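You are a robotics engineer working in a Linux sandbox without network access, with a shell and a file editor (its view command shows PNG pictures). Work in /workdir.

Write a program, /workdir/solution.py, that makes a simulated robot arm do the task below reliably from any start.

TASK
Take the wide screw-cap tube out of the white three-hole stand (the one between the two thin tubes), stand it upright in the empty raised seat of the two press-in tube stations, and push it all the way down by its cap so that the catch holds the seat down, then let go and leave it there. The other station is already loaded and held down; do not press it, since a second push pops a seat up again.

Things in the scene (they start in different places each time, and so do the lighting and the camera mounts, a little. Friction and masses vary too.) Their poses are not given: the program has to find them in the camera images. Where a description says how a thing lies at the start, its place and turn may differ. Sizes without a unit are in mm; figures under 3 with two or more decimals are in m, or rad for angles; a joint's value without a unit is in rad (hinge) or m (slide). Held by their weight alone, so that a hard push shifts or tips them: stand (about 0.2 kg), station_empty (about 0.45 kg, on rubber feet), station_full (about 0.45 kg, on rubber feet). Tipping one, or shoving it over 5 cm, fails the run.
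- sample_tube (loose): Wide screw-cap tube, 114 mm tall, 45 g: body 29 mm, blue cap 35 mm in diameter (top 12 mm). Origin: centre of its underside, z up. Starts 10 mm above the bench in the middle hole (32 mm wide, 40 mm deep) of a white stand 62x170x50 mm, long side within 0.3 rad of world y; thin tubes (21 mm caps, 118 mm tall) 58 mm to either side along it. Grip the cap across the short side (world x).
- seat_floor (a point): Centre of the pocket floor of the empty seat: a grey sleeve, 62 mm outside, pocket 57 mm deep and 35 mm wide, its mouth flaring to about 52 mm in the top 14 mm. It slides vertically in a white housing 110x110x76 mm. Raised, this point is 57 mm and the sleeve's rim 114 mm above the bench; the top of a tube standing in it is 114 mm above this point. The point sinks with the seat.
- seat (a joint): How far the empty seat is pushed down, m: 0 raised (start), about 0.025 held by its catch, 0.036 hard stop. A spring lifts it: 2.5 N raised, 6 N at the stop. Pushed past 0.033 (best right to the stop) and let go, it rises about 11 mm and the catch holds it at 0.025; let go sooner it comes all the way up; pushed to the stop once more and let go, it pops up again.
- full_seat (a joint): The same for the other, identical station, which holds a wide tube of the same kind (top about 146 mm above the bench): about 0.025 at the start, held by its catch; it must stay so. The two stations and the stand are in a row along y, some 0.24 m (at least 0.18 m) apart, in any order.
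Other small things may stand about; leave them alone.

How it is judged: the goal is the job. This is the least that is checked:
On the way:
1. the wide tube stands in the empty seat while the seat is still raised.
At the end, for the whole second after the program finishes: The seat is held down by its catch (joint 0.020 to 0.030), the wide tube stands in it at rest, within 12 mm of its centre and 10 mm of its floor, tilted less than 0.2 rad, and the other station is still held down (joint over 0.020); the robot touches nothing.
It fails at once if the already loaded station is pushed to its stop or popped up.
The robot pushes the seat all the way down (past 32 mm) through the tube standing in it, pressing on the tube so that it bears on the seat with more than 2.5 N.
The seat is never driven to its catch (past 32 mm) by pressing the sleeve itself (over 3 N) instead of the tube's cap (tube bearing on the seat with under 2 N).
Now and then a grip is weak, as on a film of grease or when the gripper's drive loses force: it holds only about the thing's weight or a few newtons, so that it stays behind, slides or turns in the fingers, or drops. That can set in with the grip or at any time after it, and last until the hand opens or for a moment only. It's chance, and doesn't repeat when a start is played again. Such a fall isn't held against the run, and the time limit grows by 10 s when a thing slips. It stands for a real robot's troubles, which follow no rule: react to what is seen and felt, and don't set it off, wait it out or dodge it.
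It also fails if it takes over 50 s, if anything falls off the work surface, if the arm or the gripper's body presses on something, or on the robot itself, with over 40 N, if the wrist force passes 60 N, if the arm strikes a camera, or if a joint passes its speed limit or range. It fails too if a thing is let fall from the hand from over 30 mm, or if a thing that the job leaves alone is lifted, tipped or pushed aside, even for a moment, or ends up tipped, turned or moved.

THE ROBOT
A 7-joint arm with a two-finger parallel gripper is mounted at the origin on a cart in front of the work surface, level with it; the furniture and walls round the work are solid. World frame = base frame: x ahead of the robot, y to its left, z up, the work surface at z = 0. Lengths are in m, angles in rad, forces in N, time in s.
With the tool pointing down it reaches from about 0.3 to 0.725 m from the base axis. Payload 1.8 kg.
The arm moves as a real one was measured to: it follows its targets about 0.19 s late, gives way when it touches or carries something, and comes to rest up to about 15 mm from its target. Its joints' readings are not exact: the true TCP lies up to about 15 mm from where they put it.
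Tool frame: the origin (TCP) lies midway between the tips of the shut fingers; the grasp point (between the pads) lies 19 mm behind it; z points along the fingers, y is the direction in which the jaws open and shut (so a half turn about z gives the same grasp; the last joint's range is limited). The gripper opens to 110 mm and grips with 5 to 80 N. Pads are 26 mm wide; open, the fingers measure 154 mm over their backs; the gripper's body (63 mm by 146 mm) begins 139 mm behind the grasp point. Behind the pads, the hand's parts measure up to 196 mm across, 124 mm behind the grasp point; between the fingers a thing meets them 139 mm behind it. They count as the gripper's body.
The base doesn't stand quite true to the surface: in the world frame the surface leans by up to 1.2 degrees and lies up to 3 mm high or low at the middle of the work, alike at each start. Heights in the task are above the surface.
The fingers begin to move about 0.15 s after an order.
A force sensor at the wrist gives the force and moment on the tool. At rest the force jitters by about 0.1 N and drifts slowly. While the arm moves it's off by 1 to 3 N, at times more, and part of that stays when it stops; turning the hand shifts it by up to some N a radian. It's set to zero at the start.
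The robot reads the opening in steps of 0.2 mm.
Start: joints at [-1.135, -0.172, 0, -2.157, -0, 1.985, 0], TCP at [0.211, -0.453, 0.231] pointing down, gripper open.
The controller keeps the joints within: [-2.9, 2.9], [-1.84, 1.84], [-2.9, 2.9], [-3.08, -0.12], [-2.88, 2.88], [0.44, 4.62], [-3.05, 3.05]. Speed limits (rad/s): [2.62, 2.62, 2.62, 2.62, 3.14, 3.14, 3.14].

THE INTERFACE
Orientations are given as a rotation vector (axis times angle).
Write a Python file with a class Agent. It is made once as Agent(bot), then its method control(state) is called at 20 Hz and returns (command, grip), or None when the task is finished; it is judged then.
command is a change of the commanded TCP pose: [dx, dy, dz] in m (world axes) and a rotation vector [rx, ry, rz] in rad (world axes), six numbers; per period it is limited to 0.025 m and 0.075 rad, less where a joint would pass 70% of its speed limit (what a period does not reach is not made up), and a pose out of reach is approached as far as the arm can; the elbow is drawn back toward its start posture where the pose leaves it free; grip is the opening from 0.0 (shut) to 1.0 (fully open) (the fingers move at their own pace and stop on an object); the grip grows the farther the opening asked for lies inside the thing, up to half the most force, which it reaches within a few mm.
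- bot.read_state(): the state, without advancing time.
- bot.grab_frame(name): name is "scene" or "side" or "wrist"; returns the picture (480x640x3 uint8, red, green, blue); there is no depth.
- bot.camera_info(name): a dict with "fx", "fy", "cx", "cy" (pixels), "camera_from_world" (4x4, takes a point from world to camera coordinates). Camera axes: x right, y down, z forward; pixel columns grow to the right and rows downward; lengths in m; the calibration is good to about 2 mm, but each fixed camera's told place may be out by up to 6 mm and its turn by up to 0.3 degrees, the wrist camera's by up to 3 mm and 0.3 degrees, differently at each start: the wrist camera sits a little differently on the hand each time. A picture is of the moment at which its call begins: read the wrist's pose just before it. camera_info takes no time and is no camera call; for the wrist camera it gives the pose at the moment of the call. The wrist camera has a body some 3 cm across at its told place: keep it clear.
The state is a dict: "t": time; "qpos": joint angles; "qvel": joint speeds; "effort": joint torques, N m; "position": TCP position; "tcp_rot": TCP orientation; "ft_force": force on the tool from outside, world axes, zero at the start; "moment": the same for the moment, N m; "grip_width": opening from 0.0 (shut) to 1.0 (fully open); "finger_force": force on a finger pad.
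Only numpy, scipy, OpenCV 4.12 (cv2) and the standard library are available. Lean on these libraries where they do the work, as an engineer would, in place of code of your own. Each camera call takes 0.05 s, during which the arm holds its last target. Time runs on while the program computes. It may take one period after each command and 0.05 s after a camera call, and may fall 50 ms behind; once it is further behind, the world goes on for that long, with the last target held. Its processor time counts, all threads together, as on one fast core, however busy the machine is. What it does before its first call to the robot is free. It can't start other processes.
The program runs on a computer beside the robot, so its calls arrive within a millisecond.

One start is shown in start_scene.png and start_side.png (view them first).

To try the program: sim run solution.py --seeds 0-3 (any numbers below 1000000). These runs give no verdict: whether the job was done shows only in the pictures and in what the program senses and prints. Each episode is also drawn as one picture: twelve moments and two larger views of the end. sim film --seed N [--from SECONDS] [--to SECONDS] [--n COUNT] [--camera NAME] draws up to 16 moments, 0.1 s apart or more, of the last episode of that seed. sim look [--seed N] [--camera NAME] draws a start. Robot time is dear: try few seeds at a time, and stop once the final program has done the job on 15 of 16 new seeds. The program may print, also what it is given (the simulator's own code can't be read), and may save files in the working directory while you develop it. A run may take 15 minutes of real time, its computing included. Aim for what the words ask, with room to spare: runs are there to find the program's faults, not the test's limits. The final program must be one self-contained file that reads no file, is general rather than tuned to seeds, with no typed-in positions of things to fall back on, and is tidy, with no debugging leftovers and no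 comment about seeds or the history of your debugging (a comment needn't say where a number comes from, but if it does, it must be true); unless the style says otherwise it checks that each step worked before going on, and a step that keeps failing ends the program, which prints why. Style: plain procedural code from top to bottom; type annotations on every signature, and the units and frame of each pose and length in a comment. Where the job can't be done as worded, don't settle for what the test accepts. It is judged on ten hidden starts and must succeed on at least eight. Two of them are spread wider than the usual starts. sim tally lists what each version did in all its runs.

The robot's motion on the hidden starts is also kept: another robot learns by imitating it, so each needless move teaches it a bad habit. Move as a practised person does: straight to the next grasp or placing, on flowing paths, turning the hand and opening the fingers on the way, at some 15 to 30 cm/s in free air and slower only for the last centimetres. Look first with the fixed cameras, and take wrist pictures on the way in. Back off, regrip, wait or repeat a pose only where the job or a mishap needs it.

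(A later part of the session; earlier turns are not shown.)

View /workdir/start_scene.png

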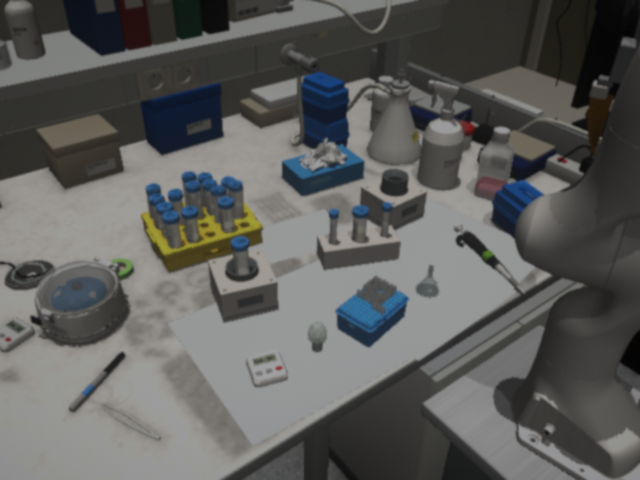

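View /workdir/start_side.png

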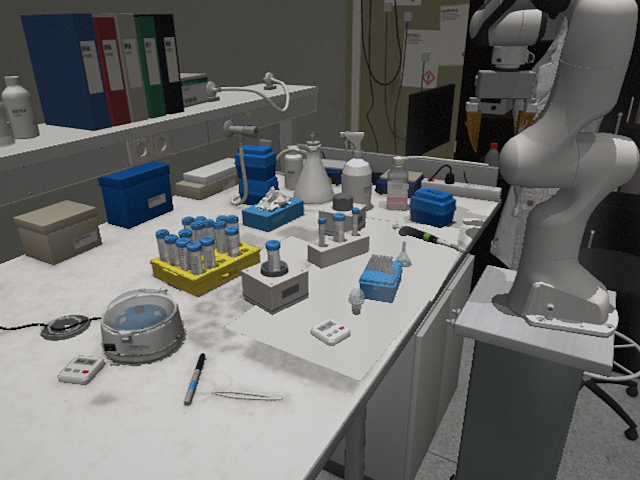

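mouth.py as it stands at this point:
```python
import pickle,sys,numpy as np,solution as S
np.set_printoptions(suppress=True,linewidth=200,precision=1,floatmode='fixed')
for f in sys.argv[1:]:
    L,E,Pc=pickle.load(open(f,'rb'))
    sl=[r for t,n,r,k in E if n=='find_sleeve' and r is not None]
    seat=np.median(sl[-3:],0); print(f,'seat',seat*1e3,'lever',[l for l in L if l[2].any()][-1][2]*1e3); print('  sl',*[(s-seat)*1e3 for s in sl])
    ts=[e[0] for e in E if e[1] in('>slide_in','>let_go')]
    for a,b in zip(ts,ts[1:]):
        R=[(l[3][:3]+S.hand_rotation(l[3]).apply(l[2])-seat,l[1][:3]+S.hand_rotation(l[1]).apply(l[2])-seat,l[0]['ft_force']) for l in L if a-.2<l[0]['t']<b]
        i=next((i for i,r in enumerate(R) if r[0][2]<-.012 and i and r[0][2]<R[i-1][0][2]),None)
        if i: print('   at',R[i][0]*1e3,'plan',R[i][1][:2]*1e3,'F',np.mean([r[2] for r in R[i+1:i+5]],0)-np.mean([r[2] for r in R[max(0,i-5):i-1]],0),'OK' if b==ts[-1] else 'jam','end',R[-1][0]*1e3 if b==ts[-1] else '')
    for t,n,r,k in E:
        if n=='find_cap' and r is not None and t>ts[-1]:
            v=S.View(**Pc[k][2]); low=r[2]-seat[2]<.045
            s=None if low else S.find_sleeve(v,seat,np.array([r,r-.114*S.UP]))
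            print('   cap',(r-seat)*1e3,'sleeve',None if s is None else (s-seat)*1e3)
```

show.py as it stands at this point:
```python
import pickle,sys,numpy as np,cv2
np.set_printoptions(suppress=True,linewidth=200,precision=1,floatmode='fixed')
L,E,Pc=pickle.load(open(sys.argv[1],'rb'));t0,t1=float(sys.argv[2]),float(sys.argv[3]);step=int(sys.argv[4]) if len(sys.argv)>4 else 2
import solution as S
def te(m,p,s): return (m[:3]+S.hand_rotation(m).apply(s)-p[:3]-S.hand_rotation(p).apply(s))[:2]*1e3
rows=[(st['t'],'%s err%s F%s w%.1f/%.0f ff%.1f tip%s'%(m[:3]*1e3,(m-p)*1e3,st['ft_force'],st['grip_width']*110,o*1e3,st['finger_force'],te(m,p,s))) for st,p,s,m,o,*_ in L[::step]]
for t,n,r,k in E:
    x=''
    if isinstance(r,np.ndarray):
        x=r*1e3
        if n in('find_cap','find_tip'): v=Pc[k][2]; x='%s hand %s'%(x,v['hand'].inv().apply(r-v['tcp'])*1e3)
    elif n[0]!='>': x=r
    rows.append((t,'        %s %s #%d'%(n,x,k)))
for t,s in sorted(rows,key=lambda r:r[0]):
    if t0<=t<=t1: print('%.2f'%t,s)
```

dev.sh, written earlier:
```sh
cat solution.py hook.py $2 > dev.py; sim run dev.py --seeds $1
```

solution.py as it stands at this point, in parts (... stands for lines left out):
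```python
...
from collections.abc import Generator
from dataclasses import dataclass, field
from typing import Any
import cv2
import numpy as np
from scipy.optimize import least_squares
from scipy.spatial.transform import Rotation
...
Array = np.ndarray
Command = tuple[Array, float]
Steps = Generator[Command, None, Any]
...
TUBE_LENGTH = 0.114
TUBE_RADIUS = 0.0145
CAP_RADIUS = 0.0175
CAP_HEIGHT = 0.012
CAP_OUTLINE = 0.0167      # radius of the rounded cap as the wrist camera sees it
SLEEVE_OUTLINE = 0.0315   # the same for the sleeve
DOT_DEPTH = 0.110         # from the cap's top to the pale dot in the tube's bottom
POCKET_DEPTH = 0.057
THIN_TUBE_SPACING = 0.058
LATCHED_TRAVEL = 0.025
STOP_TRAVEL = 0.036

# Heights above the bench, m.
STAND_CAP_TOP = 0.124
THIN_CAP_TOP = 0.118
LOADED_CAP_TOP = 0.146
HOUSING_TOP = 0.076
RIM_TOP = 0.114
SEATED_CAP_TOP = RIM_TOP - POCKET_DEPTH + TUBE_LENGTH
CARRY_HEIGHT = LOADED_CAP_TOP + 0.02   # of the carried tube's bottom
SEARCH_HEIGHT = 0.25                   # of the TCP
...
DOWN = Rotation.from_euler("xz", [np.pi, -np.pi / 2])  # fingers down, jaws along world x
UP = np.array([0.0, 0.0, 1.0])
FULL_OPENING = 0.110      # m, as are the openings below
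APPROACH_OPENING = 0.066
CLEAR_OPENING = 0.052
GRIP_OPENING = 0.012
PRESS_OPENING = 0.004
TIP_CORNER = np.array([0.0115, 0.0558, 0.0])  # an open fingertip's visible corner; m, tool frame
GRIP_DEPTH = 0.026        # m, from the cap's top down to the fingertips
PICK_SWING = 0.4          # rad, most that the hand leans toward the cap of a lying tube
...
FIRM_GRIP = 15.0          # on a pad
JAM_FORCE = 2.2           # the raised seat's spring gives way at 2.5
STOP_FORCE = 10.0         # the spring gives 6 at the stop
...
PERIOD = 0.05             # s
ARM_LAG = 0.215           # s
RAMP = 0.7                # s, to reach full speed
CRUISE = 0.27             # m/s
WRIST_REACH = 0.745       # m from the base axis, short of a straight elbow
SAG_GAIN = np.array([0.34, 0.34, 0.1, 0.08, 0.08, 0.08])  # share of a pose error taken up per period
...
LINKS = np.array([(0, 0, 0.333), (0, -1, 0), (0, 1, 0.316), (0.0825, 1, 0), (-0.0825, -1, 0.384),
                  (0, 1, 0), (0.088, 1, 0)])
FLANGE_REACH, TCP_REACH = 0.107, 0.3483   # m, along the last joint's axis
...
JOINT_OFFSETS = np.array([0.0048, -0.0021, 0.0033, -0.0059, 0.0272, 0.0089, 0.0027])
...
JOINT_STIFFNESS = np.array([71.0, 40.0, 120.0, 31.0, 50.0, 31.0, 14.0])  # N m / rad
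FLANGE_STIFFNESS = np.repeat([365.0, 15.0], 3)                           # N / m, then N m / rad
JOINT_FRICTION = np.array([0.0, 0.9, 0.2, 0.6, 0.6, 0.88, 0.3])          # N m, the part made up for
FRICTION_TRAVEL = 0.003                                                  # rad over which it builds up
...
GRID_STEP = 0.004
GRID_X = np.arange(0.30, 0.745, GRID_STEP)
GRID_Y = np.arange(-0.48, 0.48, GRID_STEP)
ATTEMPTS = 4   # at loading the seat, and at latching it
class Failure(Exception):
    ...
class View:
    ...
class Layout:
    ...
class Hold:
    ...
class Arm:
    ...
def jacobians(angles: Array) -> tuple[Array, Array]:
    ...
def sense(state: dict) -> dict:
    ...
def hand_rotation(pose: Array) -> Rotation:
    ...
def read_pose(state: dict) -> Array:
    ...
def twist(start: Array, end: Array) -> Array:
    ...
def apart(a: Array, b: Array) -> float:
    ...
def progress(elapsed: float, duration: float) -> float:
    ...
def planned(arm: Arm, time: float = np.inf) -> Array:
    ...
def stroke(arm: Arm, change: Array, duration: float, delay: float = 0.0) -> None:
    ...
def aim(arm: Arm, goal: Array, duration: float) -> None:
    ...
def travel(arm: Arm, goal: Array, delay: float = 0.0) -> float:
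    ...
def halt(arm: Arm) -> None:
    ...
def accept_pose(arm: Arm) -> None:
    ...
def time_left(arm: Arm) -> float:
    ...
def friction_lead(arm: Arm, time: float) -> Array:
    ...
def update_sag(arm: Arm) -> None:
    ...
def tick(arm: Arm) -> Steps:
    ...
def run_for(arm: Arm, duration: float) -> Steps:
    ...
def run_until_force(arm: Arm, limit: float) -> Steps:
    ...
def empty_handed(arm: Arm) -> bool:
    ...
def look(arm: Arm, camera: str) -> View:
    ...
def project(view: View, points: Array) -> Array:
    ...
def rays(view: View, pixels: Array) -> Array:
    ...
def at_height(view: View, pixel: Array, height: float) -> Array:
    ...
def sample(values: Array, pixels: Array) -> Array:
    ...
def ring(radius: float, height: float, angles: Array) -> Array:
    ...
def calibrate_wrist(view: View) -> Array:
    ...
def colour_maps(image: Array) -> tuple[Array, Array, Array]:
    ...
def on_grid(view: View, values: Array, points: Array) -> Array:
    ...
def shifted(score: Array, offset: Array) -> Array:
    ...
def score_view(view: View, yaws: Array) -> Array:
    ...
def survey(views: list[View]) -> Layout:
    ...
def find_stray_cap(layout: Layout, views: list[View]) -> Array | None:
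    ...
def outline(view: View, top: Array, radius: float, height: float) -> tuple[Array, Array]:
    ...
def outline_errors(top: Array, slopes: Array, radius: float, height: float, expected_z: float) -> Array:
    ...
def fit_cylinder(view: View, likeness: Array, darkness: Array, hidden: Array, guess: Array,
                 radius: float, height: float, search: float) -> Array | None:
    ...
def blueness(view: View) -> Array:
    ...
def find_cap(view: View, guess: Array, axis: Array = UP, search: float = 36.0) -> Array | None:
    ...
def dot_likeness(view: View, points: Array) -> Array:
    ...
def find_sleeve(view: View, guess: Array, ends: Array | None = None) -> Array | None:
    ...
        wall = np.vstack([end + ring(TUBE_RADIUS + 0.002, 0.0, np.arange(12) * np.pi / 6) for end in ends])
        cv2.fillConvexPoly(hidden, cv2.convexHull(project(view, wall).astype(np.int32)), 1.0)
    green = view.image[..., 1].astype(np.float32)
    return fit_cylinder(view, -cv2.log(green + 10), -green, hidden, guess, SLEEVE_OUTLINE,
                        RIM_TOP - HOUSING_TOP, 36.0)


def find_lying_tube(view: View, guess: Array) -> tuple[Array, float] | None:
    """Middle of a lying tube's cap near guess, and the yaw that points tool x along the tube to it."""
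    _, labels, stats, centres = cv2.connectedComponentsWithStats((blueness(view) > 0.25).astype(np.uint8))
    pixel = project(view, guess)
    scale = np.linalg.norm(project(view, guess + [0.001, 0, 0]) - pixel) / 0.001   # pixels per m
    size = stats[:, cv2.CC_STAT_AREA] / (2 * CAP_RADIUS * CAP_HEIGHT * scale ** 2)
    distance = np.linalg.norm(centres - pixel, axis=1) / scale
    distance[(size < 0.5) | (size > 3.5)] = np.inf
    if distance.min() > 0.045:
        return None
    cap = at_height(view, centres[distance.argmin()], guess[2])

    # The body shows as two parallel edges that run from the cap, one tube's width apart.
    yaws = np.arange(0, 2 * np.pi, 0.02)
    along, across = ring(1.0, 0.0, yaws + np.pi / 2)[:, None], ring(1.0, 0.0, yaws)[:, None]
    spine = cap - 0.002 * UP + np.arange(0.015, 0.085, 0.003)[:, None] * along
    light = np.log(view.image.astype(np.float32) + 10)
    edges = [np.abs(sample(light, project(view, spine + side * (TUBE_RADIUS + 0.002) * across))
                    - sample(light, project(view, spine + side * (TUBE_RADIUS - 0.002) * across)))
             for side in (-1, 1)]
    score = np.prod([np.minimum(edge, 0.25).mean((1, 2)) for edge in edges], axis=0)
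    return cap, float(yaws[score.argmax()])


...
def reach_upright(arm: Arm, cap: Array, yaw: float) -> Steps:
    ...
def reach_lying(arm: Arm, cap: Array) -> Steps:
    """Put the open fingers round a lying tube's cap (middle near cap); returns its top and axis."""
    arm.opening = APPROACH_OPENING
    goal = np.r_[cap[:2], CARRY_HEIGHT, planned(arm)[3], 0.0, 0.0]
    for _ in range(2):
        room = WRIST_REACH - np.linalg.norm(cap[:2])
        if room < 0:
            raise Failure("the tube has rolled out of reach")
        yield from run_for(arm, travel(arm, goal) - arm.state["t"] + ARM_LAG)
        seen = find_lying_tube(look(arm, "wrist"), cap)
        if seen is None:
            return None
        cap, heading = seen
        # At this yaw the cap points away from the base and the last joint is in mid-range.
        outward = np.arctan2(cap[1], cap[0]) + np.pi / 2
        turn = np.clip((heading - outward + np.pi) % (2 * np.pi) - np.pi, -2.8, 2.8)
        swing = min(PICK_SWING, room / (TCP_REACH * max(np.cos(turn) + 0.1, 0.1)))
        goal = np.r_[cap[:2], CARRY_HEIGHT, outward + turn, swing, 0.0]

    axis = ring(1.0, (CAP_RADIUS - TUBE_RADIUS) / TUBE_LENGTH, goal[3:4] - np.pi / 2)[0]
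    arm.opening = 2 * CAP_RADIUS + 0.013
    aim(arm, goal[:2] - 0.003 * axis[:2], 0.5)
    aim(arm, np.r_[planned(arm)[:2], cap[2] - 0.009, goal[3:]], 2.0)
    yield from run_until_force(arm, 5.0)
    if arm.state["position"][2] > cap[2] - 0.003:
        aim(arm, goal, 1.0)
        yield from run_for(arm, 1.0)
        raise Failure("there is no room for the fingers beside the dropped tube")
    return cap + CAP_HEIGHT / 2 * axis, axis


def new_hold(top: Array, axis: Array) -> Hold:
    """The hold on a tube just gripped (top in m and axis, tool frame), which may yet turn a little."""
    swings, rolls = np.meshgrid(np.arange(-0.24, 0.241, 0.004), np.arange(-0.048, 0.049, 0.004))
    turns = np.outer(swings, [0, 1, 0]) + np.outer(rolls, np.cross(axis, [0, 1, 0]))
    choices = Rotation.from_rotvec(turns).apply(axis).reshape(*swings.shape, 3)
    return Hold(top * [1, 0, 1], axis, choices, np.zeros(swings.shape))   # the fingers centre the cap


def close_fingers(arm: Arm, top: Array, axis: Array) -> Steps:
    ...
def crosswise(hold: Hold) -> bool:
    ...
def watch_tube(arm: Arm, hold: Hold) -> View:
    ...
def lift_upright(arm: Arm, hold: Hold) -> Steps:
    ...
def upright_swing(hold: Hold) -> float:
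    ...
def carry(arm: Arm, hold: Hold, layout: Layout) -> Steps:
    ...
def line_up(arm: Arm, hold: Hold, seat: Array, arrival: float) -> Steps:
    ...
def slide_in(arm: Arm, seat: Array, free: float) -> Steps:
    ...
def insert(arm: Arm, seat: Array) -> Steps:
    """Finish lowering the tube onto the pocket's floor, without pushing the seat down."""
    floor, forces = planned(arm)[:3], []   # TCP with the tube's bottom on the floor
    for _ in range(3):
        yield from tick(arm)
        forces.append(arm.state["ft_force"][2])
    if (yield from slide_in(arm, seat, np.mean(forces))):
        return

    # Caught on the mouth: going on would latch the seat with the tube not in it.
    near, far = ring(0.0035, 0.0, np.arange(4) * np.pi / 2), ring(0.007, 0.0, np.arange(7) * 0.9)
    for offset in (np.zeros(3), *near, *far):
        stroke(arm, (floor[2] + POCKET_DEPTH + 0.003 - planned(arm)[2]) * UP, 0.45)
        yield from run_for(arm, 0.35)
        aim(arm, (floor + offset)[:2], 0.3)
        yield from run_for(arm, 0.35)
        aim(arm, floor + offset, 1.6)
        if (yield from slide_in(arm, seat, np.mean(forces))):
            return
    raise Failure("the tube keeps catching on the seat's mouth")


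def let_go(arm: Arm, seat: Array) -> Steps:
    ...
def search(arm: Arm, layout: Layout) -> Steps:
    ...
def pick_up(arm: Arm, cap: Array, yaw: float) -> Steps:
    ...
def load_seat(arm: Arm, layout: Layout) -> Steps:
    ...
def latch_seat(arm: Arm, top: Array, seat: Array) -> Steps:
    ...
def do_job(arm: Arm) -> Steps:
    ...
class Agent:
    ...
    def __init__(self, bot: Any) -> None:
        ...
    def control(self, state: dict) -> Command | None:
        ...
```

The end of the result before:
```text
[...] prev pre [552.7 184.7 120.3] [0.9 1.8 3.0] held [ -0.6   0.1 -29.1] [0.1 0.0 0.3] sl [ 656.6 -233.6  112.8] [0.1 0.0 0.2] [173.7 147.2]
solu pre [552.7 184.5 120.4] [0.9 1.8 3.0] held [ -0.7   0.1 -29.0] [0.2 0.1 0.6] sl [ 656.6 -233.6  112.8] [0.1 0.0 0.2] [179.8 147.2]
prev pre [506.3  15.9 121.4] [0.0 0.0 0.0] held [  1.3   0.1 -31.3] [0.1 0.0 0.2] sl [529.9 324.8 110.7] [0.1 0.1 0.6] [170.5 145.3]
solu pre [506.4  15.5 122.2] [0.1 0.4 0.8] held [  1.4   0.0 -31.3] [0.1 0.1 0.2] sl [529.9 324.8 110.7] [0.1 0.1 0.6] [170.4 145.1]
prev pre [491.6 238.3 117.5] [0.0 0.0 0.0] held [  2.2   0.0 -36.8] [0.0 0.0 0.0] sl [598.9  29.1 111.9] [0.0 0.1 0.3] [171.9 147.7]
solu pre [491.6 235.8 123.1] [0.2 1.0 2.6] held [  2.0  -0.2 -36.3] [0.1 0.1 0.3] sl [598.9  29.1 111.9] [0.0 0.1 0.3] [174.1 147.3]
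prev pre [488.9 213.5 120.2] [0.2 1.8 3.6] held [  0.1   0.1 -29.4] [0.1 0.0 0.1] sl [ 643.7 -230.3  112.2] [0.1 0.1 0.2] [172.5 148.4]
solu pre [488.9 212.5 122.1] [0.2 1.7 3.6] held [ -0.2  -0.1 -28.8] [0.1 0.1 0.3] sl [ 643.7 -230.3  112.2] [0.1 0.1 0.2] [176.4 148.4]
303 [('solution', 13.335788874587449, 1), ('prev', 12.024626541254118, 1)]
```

```bash
cd /workdir && rm -f runs/*.pkl; cat sab_jam.py; sh dev.sh 25 sab_lay.py | python3 summ.py | cut -c1-420; sh dev.sh 31 sab_jam.py | python3 summ.py | cut -c1-400;  sh dev.sh 107-110 | python3 summ.py | grep -E "seed|runs/|Stop|wrist" | cut -c1-250; python3 mouth.py $(ls -tr runs/*.pkl | tail -4) | grep -v " sl "; sim tally | tail -4
```

```text
_fs=find_sleeve;_OFF=[]
def find_sleeve(v,g,e=None):
    if not _OFF:
        a=np.random.default_rng().uniform(0,6.28);_OFF.append(ring(.0045,0,np.array([a]))[0]);print('offset',_OFF[0])
    r=_fs(v,g-_OFF[0],e);return None if r is None else r+_OFF[0]
seed 25: ran 49.85 s
   {wrist_N: 4.4 joint_speed: 0.54}
    lay 2.3028834738313133 0.45
    12.5 s: the tube is not in the hand; looking for it
    runs/9379751299.pkl t=48.5 [0.1 reach_upright 4.2 close_fingers 4.5 lift_upright 4.8 ruf 5.8 close_fingers 6.0 lift_upright 12.5 search 18.1 reach_lying 25.4 ruf 27.7 close_fingers 28.9 carry 31.6 line_up 33.4 insert 33.5 slide_in 34.9 slide_in 36.7 slide_in 38.5 slide_in 40.2 slide_in 42.0 slide_in 43.7 slide_in 45.5 slide_in 47.2 slide_in]
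      cap [  1.5   0.2 -27.4] [ 5.2 -0.1 -8.5] lever [-105.4    0.9   19.4] ff 1.3..41.9 miss ['cap', 'sleeve', 'sleeve', 'sleeve', 'sleeve', 'sleeve', 'sleeve', 'sleeve', 'sleeve', 'sleeve']
      mouth [-5.2 -7.7] [-3.7  2.0] Fz -2.8..4.0 end z -12.7 Fend 0.6 caps
1 run
seed 31: ran 16.11 s 0.11 s of it while the program computed
   {wrist_N: 14.98 joint_speed: 0.25}
    offset [-0.00444723  0.00068713  0.        ]
    14.8 s: the tube stands in the latched seat
    runs/9418230635.pkl t=14.7 [0.2 reach_upright 4.3 close_fingers 4.5 lift_upright 5.4 carry 6.4 line_up 8.5 insert 8.6 slide_in 9.9 slide_in 11.6 let_go 12.3 latch_seat 12.9 ruf]
      cap [ -1.5   0.3 -26.9] [ -1.7   0.1 -26.0] lever [-1.3 -0.2 87.9] ff 40.0..40.0 miss []
      mouth [-4.6  0.0] [-2.8 -0.2] Fz -1.4..3.5 end z -54.3 Fend -0.1 caps [ 1.9  2.1 59.2] [ 0.9  0.1 36.9]
1 run
seed 107: ran 14.82 s 0.07 s of it while the program computed
   {wrist_N: 14.59 joint_speed: 0.29}
    runs/9459432105.pkl t=13.5 [0.2 reach_upright 4.3 close_fingers 4.5 lift_upright 5.4 carry 6.4 line_up 8.8 insert 9.0 slide_in 10.4 let_go 11.0 latch_seat 11.6 ruf]
seed 108: ran 14.72 s 0.07 s of it while the program computed
   {wrist_N: 15.67 joint_speed: 0.24}
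    runs/9459790631.pkl t=13.4 [0.2 reach_upright 4.5 close_fingers 4.7 lift_upright 5.6 carry 6.9 line_up 8.7 insert 8.9 slide_in 10.3 let_go 10.9 latch_seat 11.5 ruf]
seed 109: ran 15.14 s 0.14 s of it while the program computed
   {wrist_N: 15.79 joint_speed: 0.31}
    runs/9459473083.pkl t=13.7 [0.2 reach_upright 4.7 close_fingers 4.9 lift_upright 5.8 carry 7.2 line_up 9.3 insert 9.4 slide_in 10.6 let_go 11.3 latch_seat 11.9 ruf]
seed 110: ran 14.83 s 0.18 s of it while the program computed
   {wrist_N: 15.43 joint_speed: 0.27}
    runs/9458568501.pkl t=13.4 [0.2 reach_upright 4.6 close_fingers 4.8 lift_upright 5.7 carry 6.9 line_up 8.8 insert 8.9 slide_in 10.3 let_go 10.9 latch_seat 11.5 ruf]
runs/9458568501.pkl seat [ 519.6 -233.7  112.5] lever [-2.1 -0.2 86.3]
   at [ -0.1  -0.2 -14.3] plan [0.0 0.0] F [ 0.2  0.4 -0.0] OK end [ -0.3  -0.1 -55.1]
   cap [ 1.6  2.7 59.5] sleeve [ 0.0 -0.1  1.3]
   cap [-0.0  1.6 34.9] sleeve None
runs/9459432105.pkl seat [589.7 322.9 109.6] lever [ 1.8  0.0 85.5]
   at [ -1.3  -1.1 -12.0] plan [0.0 0.0] F [ 0.5 -0.2  0.0] OK end [ -0.8  -0.6 -54.4]
   cap [-0.2  1.3 59.9] sleeve [ 0.0 -0.1  1.4]
   cap [ 0.8  0.5 35.0] sleeve None
runs/9459473083.pkl seat [ 481.1 -141.4  110.7] lever [-1.5  0.3 84.7]
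   at [ -0.2  -0.9 -12.8] plan [-0.0 -0.0] F [ 0.0  0.2 -0.0] OK end [ -0.4  -1.2 -53.5]
   cap [ 1.0 -0.5 60.6] sleeve [ 0.1 -0.2  1.7]
   cap [ 0.8 -1.2 37.1] sleeve None
runs/9459790631.pkl seat [ 478.1 -153.7  113.1] lever [-1.8  0.8 88.0]
   at [ -0.0  -0.3 -14.9] plan [0.0 0.0] F [-0.3 -0.4 -0.3] OK end [ -0.4  -0.3 -55.7]
   cap [ 1.2  0.0 59.5] sleeve [0.1 0.0 0.1]
   cap [ 3.0 -0.4 35.4] sleeve None
version 26, dev.py: 1 runs, on seeds 25; peak wrist force 4 N, highest fall 6 mm, largest shift of a thing to be left alone 0 mm
version 27, dev.py: 1 runs, on seeds 31; peak wrist force 15 N, highest fall 0 mm, largest shift of a thing to be left alone 0 mm
version 28, dev.py: 4 runs, on seeds 107-110; peak wrist force 16 N, highest fall 0 mm, largest shift of a thing to be left alone 0 mm
The program as it stands hasn't run.
```

```bash
cd /workdir && cp runs/9379751299.pkl data/lay2.pkl; python3 mouth.py runs/9379751299.pkl 2>&1 | cut -c1-250; python3 show.py runs/9379751299.pkl 31.5 35.2 3 | cut -c1-160; python3 - <<'E'
import pickle
L,E,P=pickle.load(open('/workdir/runs/9379751299.pkl','rb'));print(len(P),[(round(e[0],1),e[2]) for e in E if e[1]=='find_sleeve' and e[2] is not None])
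E
sim film --seed 25 --from 33.4 --to 41 --n 16 --camera wrist
```

```text
runs/9379751299.pkl seat [ 514.9 -230.9  110.8] lever [-105.4    0.9   19.4]
  sl [-2.3 -3.8  5.1] [ 2.3  3.8 -5.1]
   at [ -2.2  -3.3 -13.8] plan [-2.3 -3.8] F [0.1 0.5 2.3] jam end 
   at [ -5.6  -5.2 -12.7] plan [-2.3 -3.8] F [0.4 0.2 2.0] jam end 
   at [ -2.7  -2.5 -13.4] plan [ 1.2 -3.8] F [1.0 0.3 2.3] jam end 
   at [ -7.1  -0.3 -12.8] plan [-2.3 -0.3] F [1.0 0.2 2.6] jam end 
   at [ -6.4  -3.1 -14.2] plan [-5.8 -3.8] F [ 0.3 -0.9  2.0] jam end 
   at [ -3.5  -5.1 -13.4] plan [-2.3 -7.3] F [ 0.1 -0.2  2.1] jam end 
   at [  3.1  -1.9 -13.6] plan [ 4.7 -3.8] F [-0.1  0.7  1.4] jam end 
   at [ -2.5  -0.3 -12.2] plan [2.0 1.7] F [-0.2 -0.5  1.8] OK end [4.4 2.0 3.7]
31.55         >line_up  #31
31.60         find_sleeve None #32
31.65 [ 498.2 -134.0  257.9] err[ -3.5  -1.3  -2.4 -10.2   8.5  11.9] F[-1.1 -0.7  0.1] w27.7/12 ff40.0 tip[-4.2 -1.7]
31.80         find_cap [ 499.4 -158.2  269.7] hand [ 4.9  0.1 -7.7] #33
31.80         find_sleeve None #33
31.85 [ 508.9 -180.4  265.5] err[-0.6  2.6 -0.3  1.6 13.2 18.1] F[ 1.1 -1.4  0.4] w27.7/12 ff40.0 tip[-1.3  1.4]
32.00         find_cap [ 510.8 -203.3  275.2] hand [ 5.0  0.1 -8.0] #34
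32.00         find_sleeve None #34
32.05 [ 517.3 -213.8  267.8] err[ 1.2  2.4 -1.7 14.7 60.7 29.6] F[-0.5 -1.9 -0.1] w27.7/12 ff40.0 tip[-2.7 -2.7]
32.20         find_cap [ 513.3 -226.8  274.3] hand [ 5.2  0.0 -8.5] #35
32.20         find_sleeve None #35
32.25 [ 519.8 -224.2  267.3] err[ 2.3  4.2 -3.4 -7.5 21.3  0.5] F[-0.6 -1.0 -1.4] w27.7/12 ff40.0 tip[0.7 2.7]
32.40         find_cap [ 517.2 -226.3  276.8] hand [ 5.1  0.1 -8.3] #36
32.40         find_sleeve None #36
32.45 [ 523.6 -219.6  271.4] err[  6.3   9.8   1.7 -10.5 -24.4 -10.9] F[0.3 0.4 0.0] w27.7/12 ff40.0 tip[ 8.0 11.8]
32.60         find_cap [ 519.1 -225.0  277.7] hand [ 5.1  0.0 -8.2] #37
32.60         find_sleeve [ 517.3 -227.0  105.8] #37
32.65 [ 523.4 -223.1  268.4] err[  6.4   6.0   3.6  -0.4 -22.7   3.3] F[-0.9 -0.1  0.4] w27.7/12 ff40.0 tip[8.2 7.6]
32.80         find_cap [ 517.0 -231.5  271.1] hand [ 5.0  0.0 -8.1] #38
32.80         find_sleeve None #38
32.85 [ 519.6 -229.7  258.0] err[  2.7  -0.6   2.2  -4.3 -16.1   7.5] F[ 0.2 -0.4  0.6] w27.7/12 ff40.0 tip[4.0 0.5]
33.00         find_cap [ 511.7 -236.8  259.6] hand [ 5.7 -0.0 -9.5] #39
33.00         find_sleeve None #39
33.05 [ 515.9 -231.9  245.5] err[-1.0 -2.7  0.1 -7.6 -7.1  3.2] F[-0.4 -0.5 -0.8] w27.7/12 ff40.0 tip[-0.4 -2.2]
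33.20         find_cap [ 510.0 -235.7  247.1] hand [ 5.1 -0.1 -8.2] #40
33.20         find_sleeve None #40
33.25 [ 514.4 -229.5  234.9] err[-2.4 -0.4 -0.3 -7.1  2.5 -4.4] F[-0.7  0.1 -1.9] w27.7/12 ff40.0 tip[-2.7 -0.4]
33.40         find_cap [ 509.3 -232.6  237.9] hand [ 5.2 -0.1 -8.5] #41
33.40         find_sleeve None #41
33.40         >insert  #41
33.45 [ 514.9 -226.9  227.4] err[ -2.2   2.1  -0.1  -8.3   0.7 -11.7] F[-0.2 -0.1 -0.8] w27.7/12 ff40.0 tip[-2.4  2.2]
33.55         >slide_in  #41
33.60 [ 516.0 -226.2  224.1] err[ -1.0   2.9   0.3  -5.8  -1.1 -10.2] F[0.1 0.2 0.2] w27.7/12 ff40.0 tip[-1.1  3.1]
33.75 [ 516.4 -227.3  219.8] err[-0.6  1.8 -0.3 -3.1  1.3 -7.0] F[-0.3  0.4  1.1] w27.7/12 ff40.0 tip[-0.8  1.8]
33.90 [ 516.4 -229.2  213.3] err[-0.6 -0.0 -0.7 -1.6  3.0 -4.0] F[-0.4 -0.0  0.2] w27.7/12 ff40.0 tip[-0.9 -0.2]
34.05 [ 516.6 -229.3  205.8] err[-0.4 -0.2  0.5 -4.0  0.2 -6.9] F[0.0 0.6 1.8] w27.7/12 ff40.0 tip[-0.6 -0.1]
34.20 [ 517.9 -228.5  200.2] err[ 0.9  0.7 18.2 -3.8 -8.5 -8.2] F[-0.5  0.8  2.9] w27.7/12 ff40.0 tip[1.4 1.4]
34.35 [ 518.3 -228.7  194.4] err[  1.3   0.4  12.4 -13.7 -15.1 -19.2] F[-0.6 -0.1  3.0] w27.7/12 ff40.0 tip[2.1 1.9]
34.50 [ 518.9 -228.6  195.8] err[  1.9   0.6  12.0 -24.0 -17.9 -29.5] F[-1.3  0.1 -0.2] w27.7/12 ff40.0 tip[2.8 2.4]
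34.65 [ 521.6 -228.9  211.0] err[  4.6   0.2   5.2 -15.2 -21.4 -19.7] F[ 1.0 -0.5  0.6] w27.7/12 ff40.0 tip[6.0 2.1]
34.80 [ 521.1 -232.6  222.3] err[  4.1  -3.4  -2.7   4.6 -13.0   5.0] F[-0.0 -0.1  0.7] w27.7/12 ff40.0 tip[ 5.2 -2.6]
34.90         >slide_in  #41
34.95 [ 518.0 -235.5  223.6] err[ 1.0 -6.4 -2.2  5.5 -4.0  8.0] F[-1.0 -0.4 -0.0] w27.7/12 ff40.0 tip[ 1.4 -6.2]
35.10 [ 516.5 -234.9  223.2] err[-0.5 -5.8 -2.6  1.1 -2.3  3.3] F[-0.4 -0.5  0.3] w27.7/12 ff40.0 tip[-0.3 -5.7]
42 [(17.7, array([ 0.51262592, -0.23467495,  0.11588785])), (32.6, array([ 0.51725545, -0.22704183,  0.10578224]))]
picture: /workdir/pics/part_4_25.png
```

```bash
cd /workdir && python3 - <<'E'
s=open('solution.py').read()
def rep(a,b):
    global s
    assert s.count(a)==1,a
    s=s.replace(a,b)
rep('''    near, far = ring(0.0035, 0.0, np.arange(4) * np.pi / 2), ring(0.007, 0.0, np.arange(7) * 0.9)
    for offset in (np.zeros(3), *near, *far):
''','''    # Try again, then to each side; first the way the fingers lean, along which depth is least sure.
    fingers = arm.state["hand"].apply(UP)
    sides = ring(0.0035, 0.0, np.arctan2(fingers[1], fingers[0]) + np.pi * np.array([0, 1, 0.5, -0.5]))
    for offset in (np.zeros(3), *(steps * side for side in sides for steps in (1, 2))):
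''')
open('solution.py','w').write(s)
E
rm -f runs/*.pkl; sh dev.sh 25,32,33 sab_lay.py | python3 summ.py | cut -c1-420; sim tally | tail -2
```

```text
seed 25: ran 46.27 s 0.22 s of it while the program computed
   {wrist_N: 16.62 joint_speed: 0.71}
    lay 2.1683391423856038 0.45
    10.9 s: the tube is not in the hand; looking for it
    44.9 s: the tube stands in the latched seat
    runs/9596660439.pkl t=44.8 [0.2 reach_upright 4.3 close_fingers 4.6 lift_upright 10.9 search 16.3 reach_lying 23.5 ruf 25.8 close_fingers 27.0 carry 29.6 line_up 31.7 insert 31.8 slide_in 33.0 slide_in 34.7 slide_in 36.4 slide_in 38.1 let_go 42.4 latch_seat 42.9 ruf]
      cap [ -1.0   0.3 -27.4] [ 5.6 -0.0 -8.4] lever [-105.7    1.9   15.6] ff 40.0..40.0 miss ['cap', 'sleeve', 'cap', 'sleeve', 'sleeve', 'sleeve', 'sleeve', 'sleeve', 'sleeve', 'sleeve', 'sleeve', 'sleeve']
      mouth [ 1.9 -0.8] [2.3 2.6] Fz -1.7..3.1 end z -53.3 Fend -0.6 caps [ 4.2 -0.3 54.6] [ 1.0 -0.5 31.7]
seed 32: ran 48.18 s 0.13 s of it while the program computed
   {wrist_N: 10.15 joint_speed: 0.54}
    lay 2.1489069441072126 0.45
    11.8 s: the tube is not in the hand; looking for it
    Stopped: the tube keeps catching on the seats mouth
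    runs/9639657840.pkl t=46.9 [0.2 reach_upright 5.2 close_fingers 5.5 lift_upright 11.8 search 17.3 reach_lying 23.4 ruf 25.6 close_fingers 26.9 carry 29.7 line_up 32.5 insert 32.7 slide_in 33.7 slide_in 35.3 slide_in 36.9 slide_in 38.4 slide_in 39.9 slide_in 41.4 slide_in 42.9 slide_in 44.5 slide_in 46.0 slide_in]
      cap [ -2.4   0.2 -29.5] [ -2.3   0.2 -29.8] lever [-94.6   1.9  44.2] ff 0.2..40.1 miss ['cap', 'sleeve', 'sleeve']
      mouth [0.8 0.0] [-7.3 -2.9] Fz -1.4..3.5 end z -13.9 Fend 2.8 caps
seed 33: ran 47.83 s 0.07 s of it while the program computed
   {wrist_N: 5.16 joint_speed: 0.5}
    lay 2.3902050664476278 0.45
    10.9 s: the tube is not in the hand; looking for it
    Stopped: the tube keeps catching on the seats mouth
    runs/9635664208.pkl t=46.5 [0.2 reach_upright 4.1 close_fingers 4.3 lift_upright 10.9 search 16.6 reach_lying 24.0 ruf 26.3 close_fingers 27.5 carry 30.2 line_up 32.3 insert 32.4 slide_in 33.5 slide_in 35.0 slide_in 36.5 slide_in 38.1 slide_in 39.6 slide_in 41.2 slide_in 42.6 slide_in 44.2 slide_in 45.6 slide_in]
      cap [ -0.8   0.2 -28.0] [ -0.8   0.1 -28.2] lever [-98.4  -2.3  36.8] ff 40.0..40.0 miss ['cap', 'sleeve', 'sleeve', 'sleeve', 'sleeve', 'sleeve', 'sleeve', 'sleeve', 'sleeve']
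      mouth [ 1.5 -0.3] [ 1.6 -6.0] Fz -2.2..3.2 end z -11.0 Fend 2.8 caps
3 run
version 29, dev.py: 3 runs, on seeds 25,32-33; peak wrist force 17 N, highest fall 14 mm, largest shift of a thing to be left alone 5 mm
The program as it stands hasn't run.
```

```bash
cd /workdir && cp runs/9639657840.pkl data/lay3.pkl; cp runs/9635664208.pkl data/lay4.pkl; cp runs/9596660439.pkl data/lay5.pkl; cat > tipm3.py <<'E'
import pickle,numpy as np,cv2,solution as S,types
np.set_printoptions(suppress=True,precision=1,linewidth=200)
rows=[]
for f in('lay3','lay4'):
    L,E,Pc=pickle.load(open('data/%s.pkl'%f,'rb'))
    k0=[e[3] for e in E if e[1]=='>carry'][-1]+1;k1=[e[3] for e in E if e[1]=='>insert'][-1]
    V=[S.View(**p[2]) for p in Pc];lv=L[-1][2]
    print(f,k0,k1,[(k,r*1e3) for t,n,r,k in E if n=='find_sleeve' and r is not None])
    g=np.mean([np.hypot(cv2.Sobel(x.image[...,1].astype('f4'),-1,1,0),cv2.Sobel(x.image[...,1].astype('f4'),-1,0,1)) for x in V[k0:k0+12]],0)
    for b in [V[k].image[...,::-1].copy() for k in(k0+8,k1-5,k1)]+[cv2.cvtColor(np.clip(g*2,0,255).astype('u1'),cv2.COLOR_GRAY2BGR)]:
        b=cv2.resize(b[240:480,280:360],None,fx=3,fy=3,interpolation=cv2.INTER_CUBIC);v=V[k1]
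        u=(S.project(v,v.tcp+v.hand.apply(lv))-[280,240]+.5)*3;cv2.circle(b,tuple(u.astype(int)),2,(0,0,255),-1);rows.append(b)
cv2.imwrite('pics/v.png',np.hstack(rows))
E
python3 tipm3.py
```

View /workdir/pics/v.png

```text
lay3 21 47 [(14, array([555.7,  95.3, 112.4])), (35, array([558.3,  92.7, 111. ])), (36, array([556.2,  96.2, 116.3])), (37, array([555.8,  96.9, 117.7])), (38, array([556. ,  96.4, 114.9])), (39, array([556.2,  95.4, 115.5])), (40, array([555.9,  95. , 113. ])), (41, array([556.2,  95.2, 113.5])), (42, array([556.3,  95.3, 114. ])), (43, array([556.4,  94.8, 113.1])), (44, array([556.4,  94.5, 112.5])), (45, array([556. ,  95.5, 115.2])), (46, array([556.1,  95.5, 114.9])), (47, array([555.8,  95.7, 115.7]))]
lay4 21 42 [(14, array([ 599.1, -224.9,  116.1])), (36, array([ 601.5, -219. ,  105.3])), (41, array([ 597.7, -222. ,  112.3])), (42, array([ 598.3, -221.7,  111.5]))]
```

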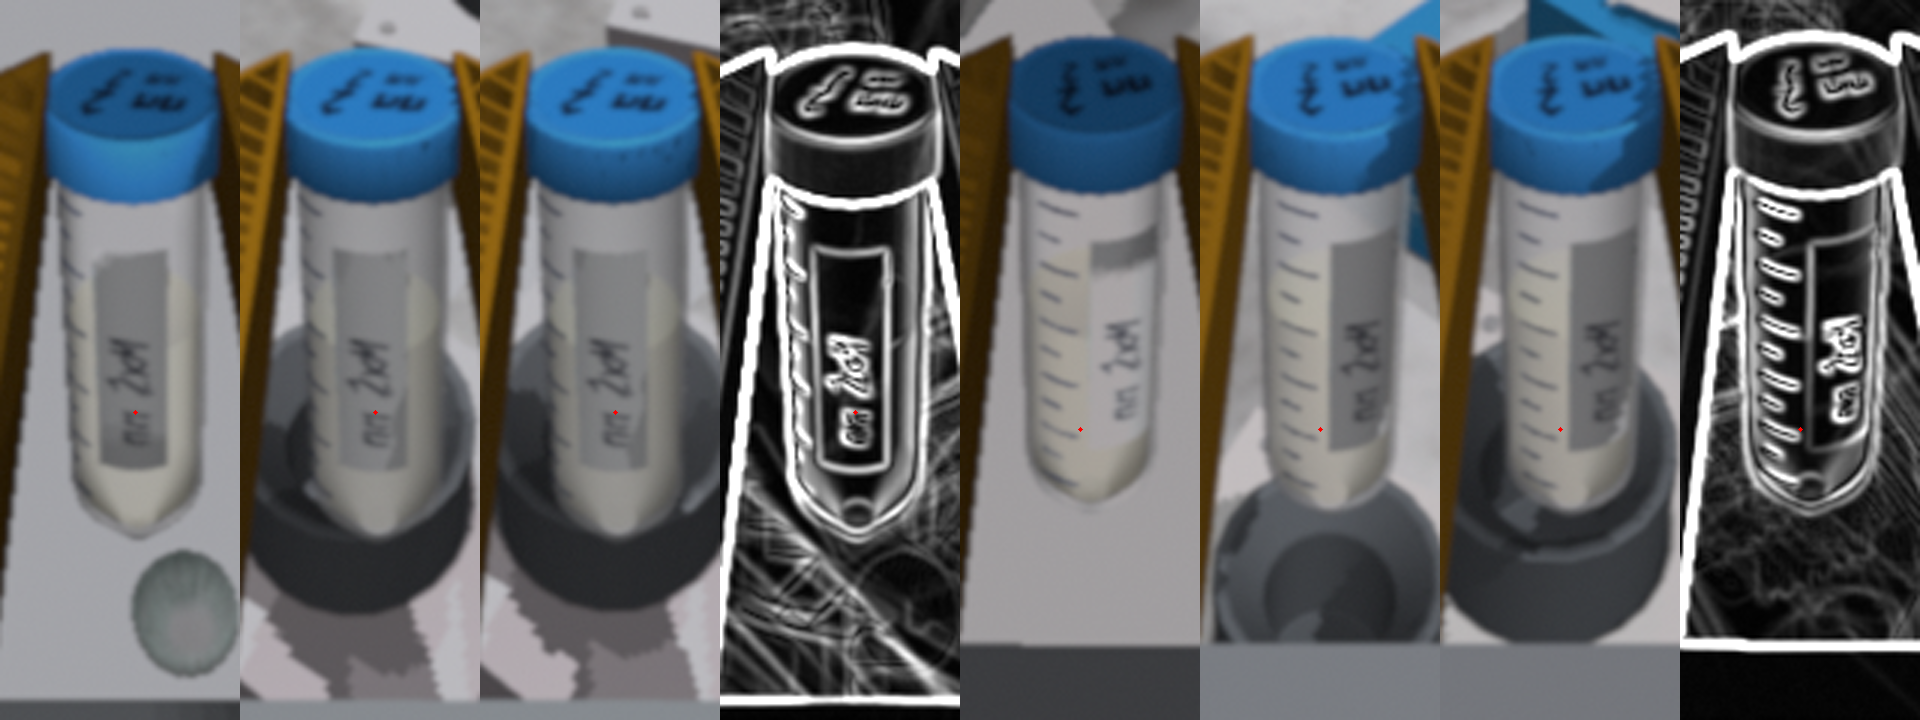

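```bash
cd /workdir && python3 - <<'E'
s=open('solution.py').read()
def rep(a,b):
    global s
    assert s.count(a)==1,a
    s=s.replace(a,b)
rep('''def find_sleeve(''','''def tip_likeness(view: View, points: Array, axis: Array) -> Array:
    """The same for a tube seen from the side, along axis (world frame), by its pointed end's outline."""
    around = np.arange(24) * np.pi / 12
    cone = np.vstack([ring(TUBE_RADIUS, CONE_HEIGHT, around), ring(0.003, 0.0, around)])
    cone = Rotation.align_vectors(axis, UP)[0].apply(cone - (TUBE_LENGTH - DOT_DEPTH) * UP)
    middle = points.mean((0, 1))
    shape, pixels = project(view, middle + cone) - project(view, middle), project(view, points)
    light = cv2.log(cv2.GaussianBlur(view.image[..., 2].astype(np.float32), (0, 0), 1.0) + 10)
    edges = []
    for outward in ring(1.0, 0.0, np.linspace(0.3, np.pi - 0.3, 7))[:, :2]:
        edge = pixels + shape[(shape @ outward).argmax()]
        edges.append(np.abs(sample(light, edge + 1.5 * outward) - sample(light, edge - 1.5 * outward)))
    return 20 * np.exp(np.log(np.clip(edges, 0.005, 0.15)).mean(0))


def find_sleeve(''')
rep("POCKET_DEPTH = 0.057\n","CONE_HEIGHT = 0.016       # of the tube's pointed end\nPOCKET_DEPTH = 0.057\n")
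rep("np.arange(-0.24, 0.241, 0.004)","np.arange(-0.32, 0.321, 0.004)")
open('cand2.py','w').write(s)
E
cat > tipm4.py <<'E'
import pickle,numpy as np,cv2,cand2 as S,types,sys
np.set_printoptions(suppress=True,precision=2,linewidth=200)
rows=[]
for f in('lay1','lay2','lay3','lay4','lay5'):
    L,E,Pc=pickle.load(open('data/%s.pkl'%f,'rb'))
    k0=[e[3] for e in E if e[1]=='>carry'][-1]+1;k1=[e[3] for e in E if e[1]=='>insert'][-1]
    V=[S.View(**p[2]) for p in Pc]
    tc=[e[0] for e in E if e[1]=='>close_fingers' and e[0]>15][0];cap,h=[r for t,n,r,k in E if n=='find_lying_tube' and t<tc][-1]
    st=[l[0] for l in L if l[0]['t']>tc+.3][0];axis=S.ring(1.,.026,np.array([h-np.pi/2]))[0]
    top,ax=st['hand'].inv().apply([cap+.006*axis-st['position'],axis])
    for ch in(.014,.017,.02):
        S.CONE_HEIGHT=ch;H=S.new_hold(top,ax);o=[]
        for k in range(k0,k1+1):
            v=V[k];dots=v.tcp+(H.top-S.DOT_DEPTH*H.choices)@v.hand.as_matrix().T
            H.evidence+=.3*(S.tip_likeness(v,dots,v.hand.apply(H.axis))-H.evidence)
            i=np.unravel_index(H.evidence.argmax(),H.evidence.shape)
            if k>k0+2:H.axis=H.choices[i]
            far=np.abs(np.arange(H.evidence.shape[1])-i[1])>12
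            if (k-k0)%4==2:o.append('%d,%d:%.1f/%.1f'%(*i,H.evidence.max(),H.evidence[:,far].max()))
        print(f,ch,*o,S.project(v,dots[i]))
        if ch==.017:
            b=cv2.resize(v.image[340:450,280:360,::-1],None,fx=5,fy=5,interpolation=cv2.INTER_CUBIC)
            u=(S.project(v,dots[i])-[280,340]+.5)*5;cv2.circle(b,tuple(u.astype(int)),2,(0,0,255),-1);rows.append(b)
cv2.imwrite('pics/v.png',np.hstack(rows))
E
python3 tipm4.py
```

View /workdir/pics/v.png

```text
lay1 0.014 5,48:1.8/1.7 3,37:1.9/1.6 1,33:2.6/1.7 2,33:2.8/1.7 1,32:2.8/2.1 0,34:2.7/2.1 [329.57 417.27]
lay1 0.017 5,44:1.8/1.7 2,33:2.0/1.6 2,32:2.8/1.7 1,30:2.8/2.0 1,29:2.8/2.3 0,29:2.7/2.4 [329.63 419.55]
lay1 0.02 5,39:1.7/1.7 0,40:1.9/1.6 2,32:2.6/1.9 0,30:2.3/2.1 0,30:2.6/2.4 0,29:2.6/2.4 [329.64 420.12]
lay2 0.014 14,53:1.8/1.4 18,66:1.9/1.8 13,45:2.5/1.6 11,43:2.7/1.7 14,40:2.7/2.1 [321.02 408.37]
lay2 0.017 14,49:1.7/1.4 17,61:1.8/1.8 13,38:2.6/1.7 12,38:2.9/2.0 10,35:2.8/2.2 [321.04 411.73]
lay2 0.02 14,45:1.7/1.4 11,39:2.0/1.9 12,37:2.7/2.1 12,35:2.8/2.2 12,34:2.8/2.4 [322.35 411.73]
lay3 0.014 13,54:1.9/1.8 10,52:2.5/2.2 12,45:2.6/2.2 12,43:2.3/1.9 21,39:2.5/1.9 4,43:2.7/1.9 4,41:2.9/2.1 [329.62 410.09]
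lay3 0.017 13,49:1.9/1.8 16,57:2.4/2.3 14,38:2.5/2.4 10,42:2.4/2.3 15,45:2.2/2.0 16,43:2.7/2.5 16,43:2.9/2.7 [321.75 409.07]
lay3 0.02 13,45:1.9/1.8 11,42:2.6/2.2 11,38:2.7/2.4 9,135:2.5/2.5 16,43:2.5/2.3 15,42:2.7/2.5 15,42:2.9/2.9 [322.41 409.63]
lay4 0.014 19,68:1.6/1.5 18,66:2.2/1.9 13,49:2.5/1.9 15,40:2.1/1.8 13,38:2.5/1.9 [323.86 402.97]
lay4 0.017 18,62:1.6/1.5 18,61:2.2/2.0 13,43:2.1/1.7 16,41:2.2/1.9 14,37:2.5/2.2 [323.22 403.52]
lay4 0.02 18,58:1.6/1.5 18,58:2.3/2.1 15,40:1.9/1.7 16,36:2.3/2.2 10,37:2.5/2.4 [325.81 403.51]
lay5 0.014 13,53:1.9/1.4 11,52:1.8/1.6 8,43:2.5/1.7 9,43:2.8/1.7 11,41:2.7/2.0 [324.81 413.8 ]
lay5 0.017 12,48:1.9/1.4 8,51:1.7/1.7 7,38:2.1/1.9 8,37:2.8/2.0 9,35:2.9/2.1 [323.52 416.05]
lay5 0.02 12,44:1.9/1.5 12,39:1.9/1.8 10,37:2.7/2.0 8,35:2.7/2.2 10,35:2.9/2.2 [324.19 416.6 ]
```

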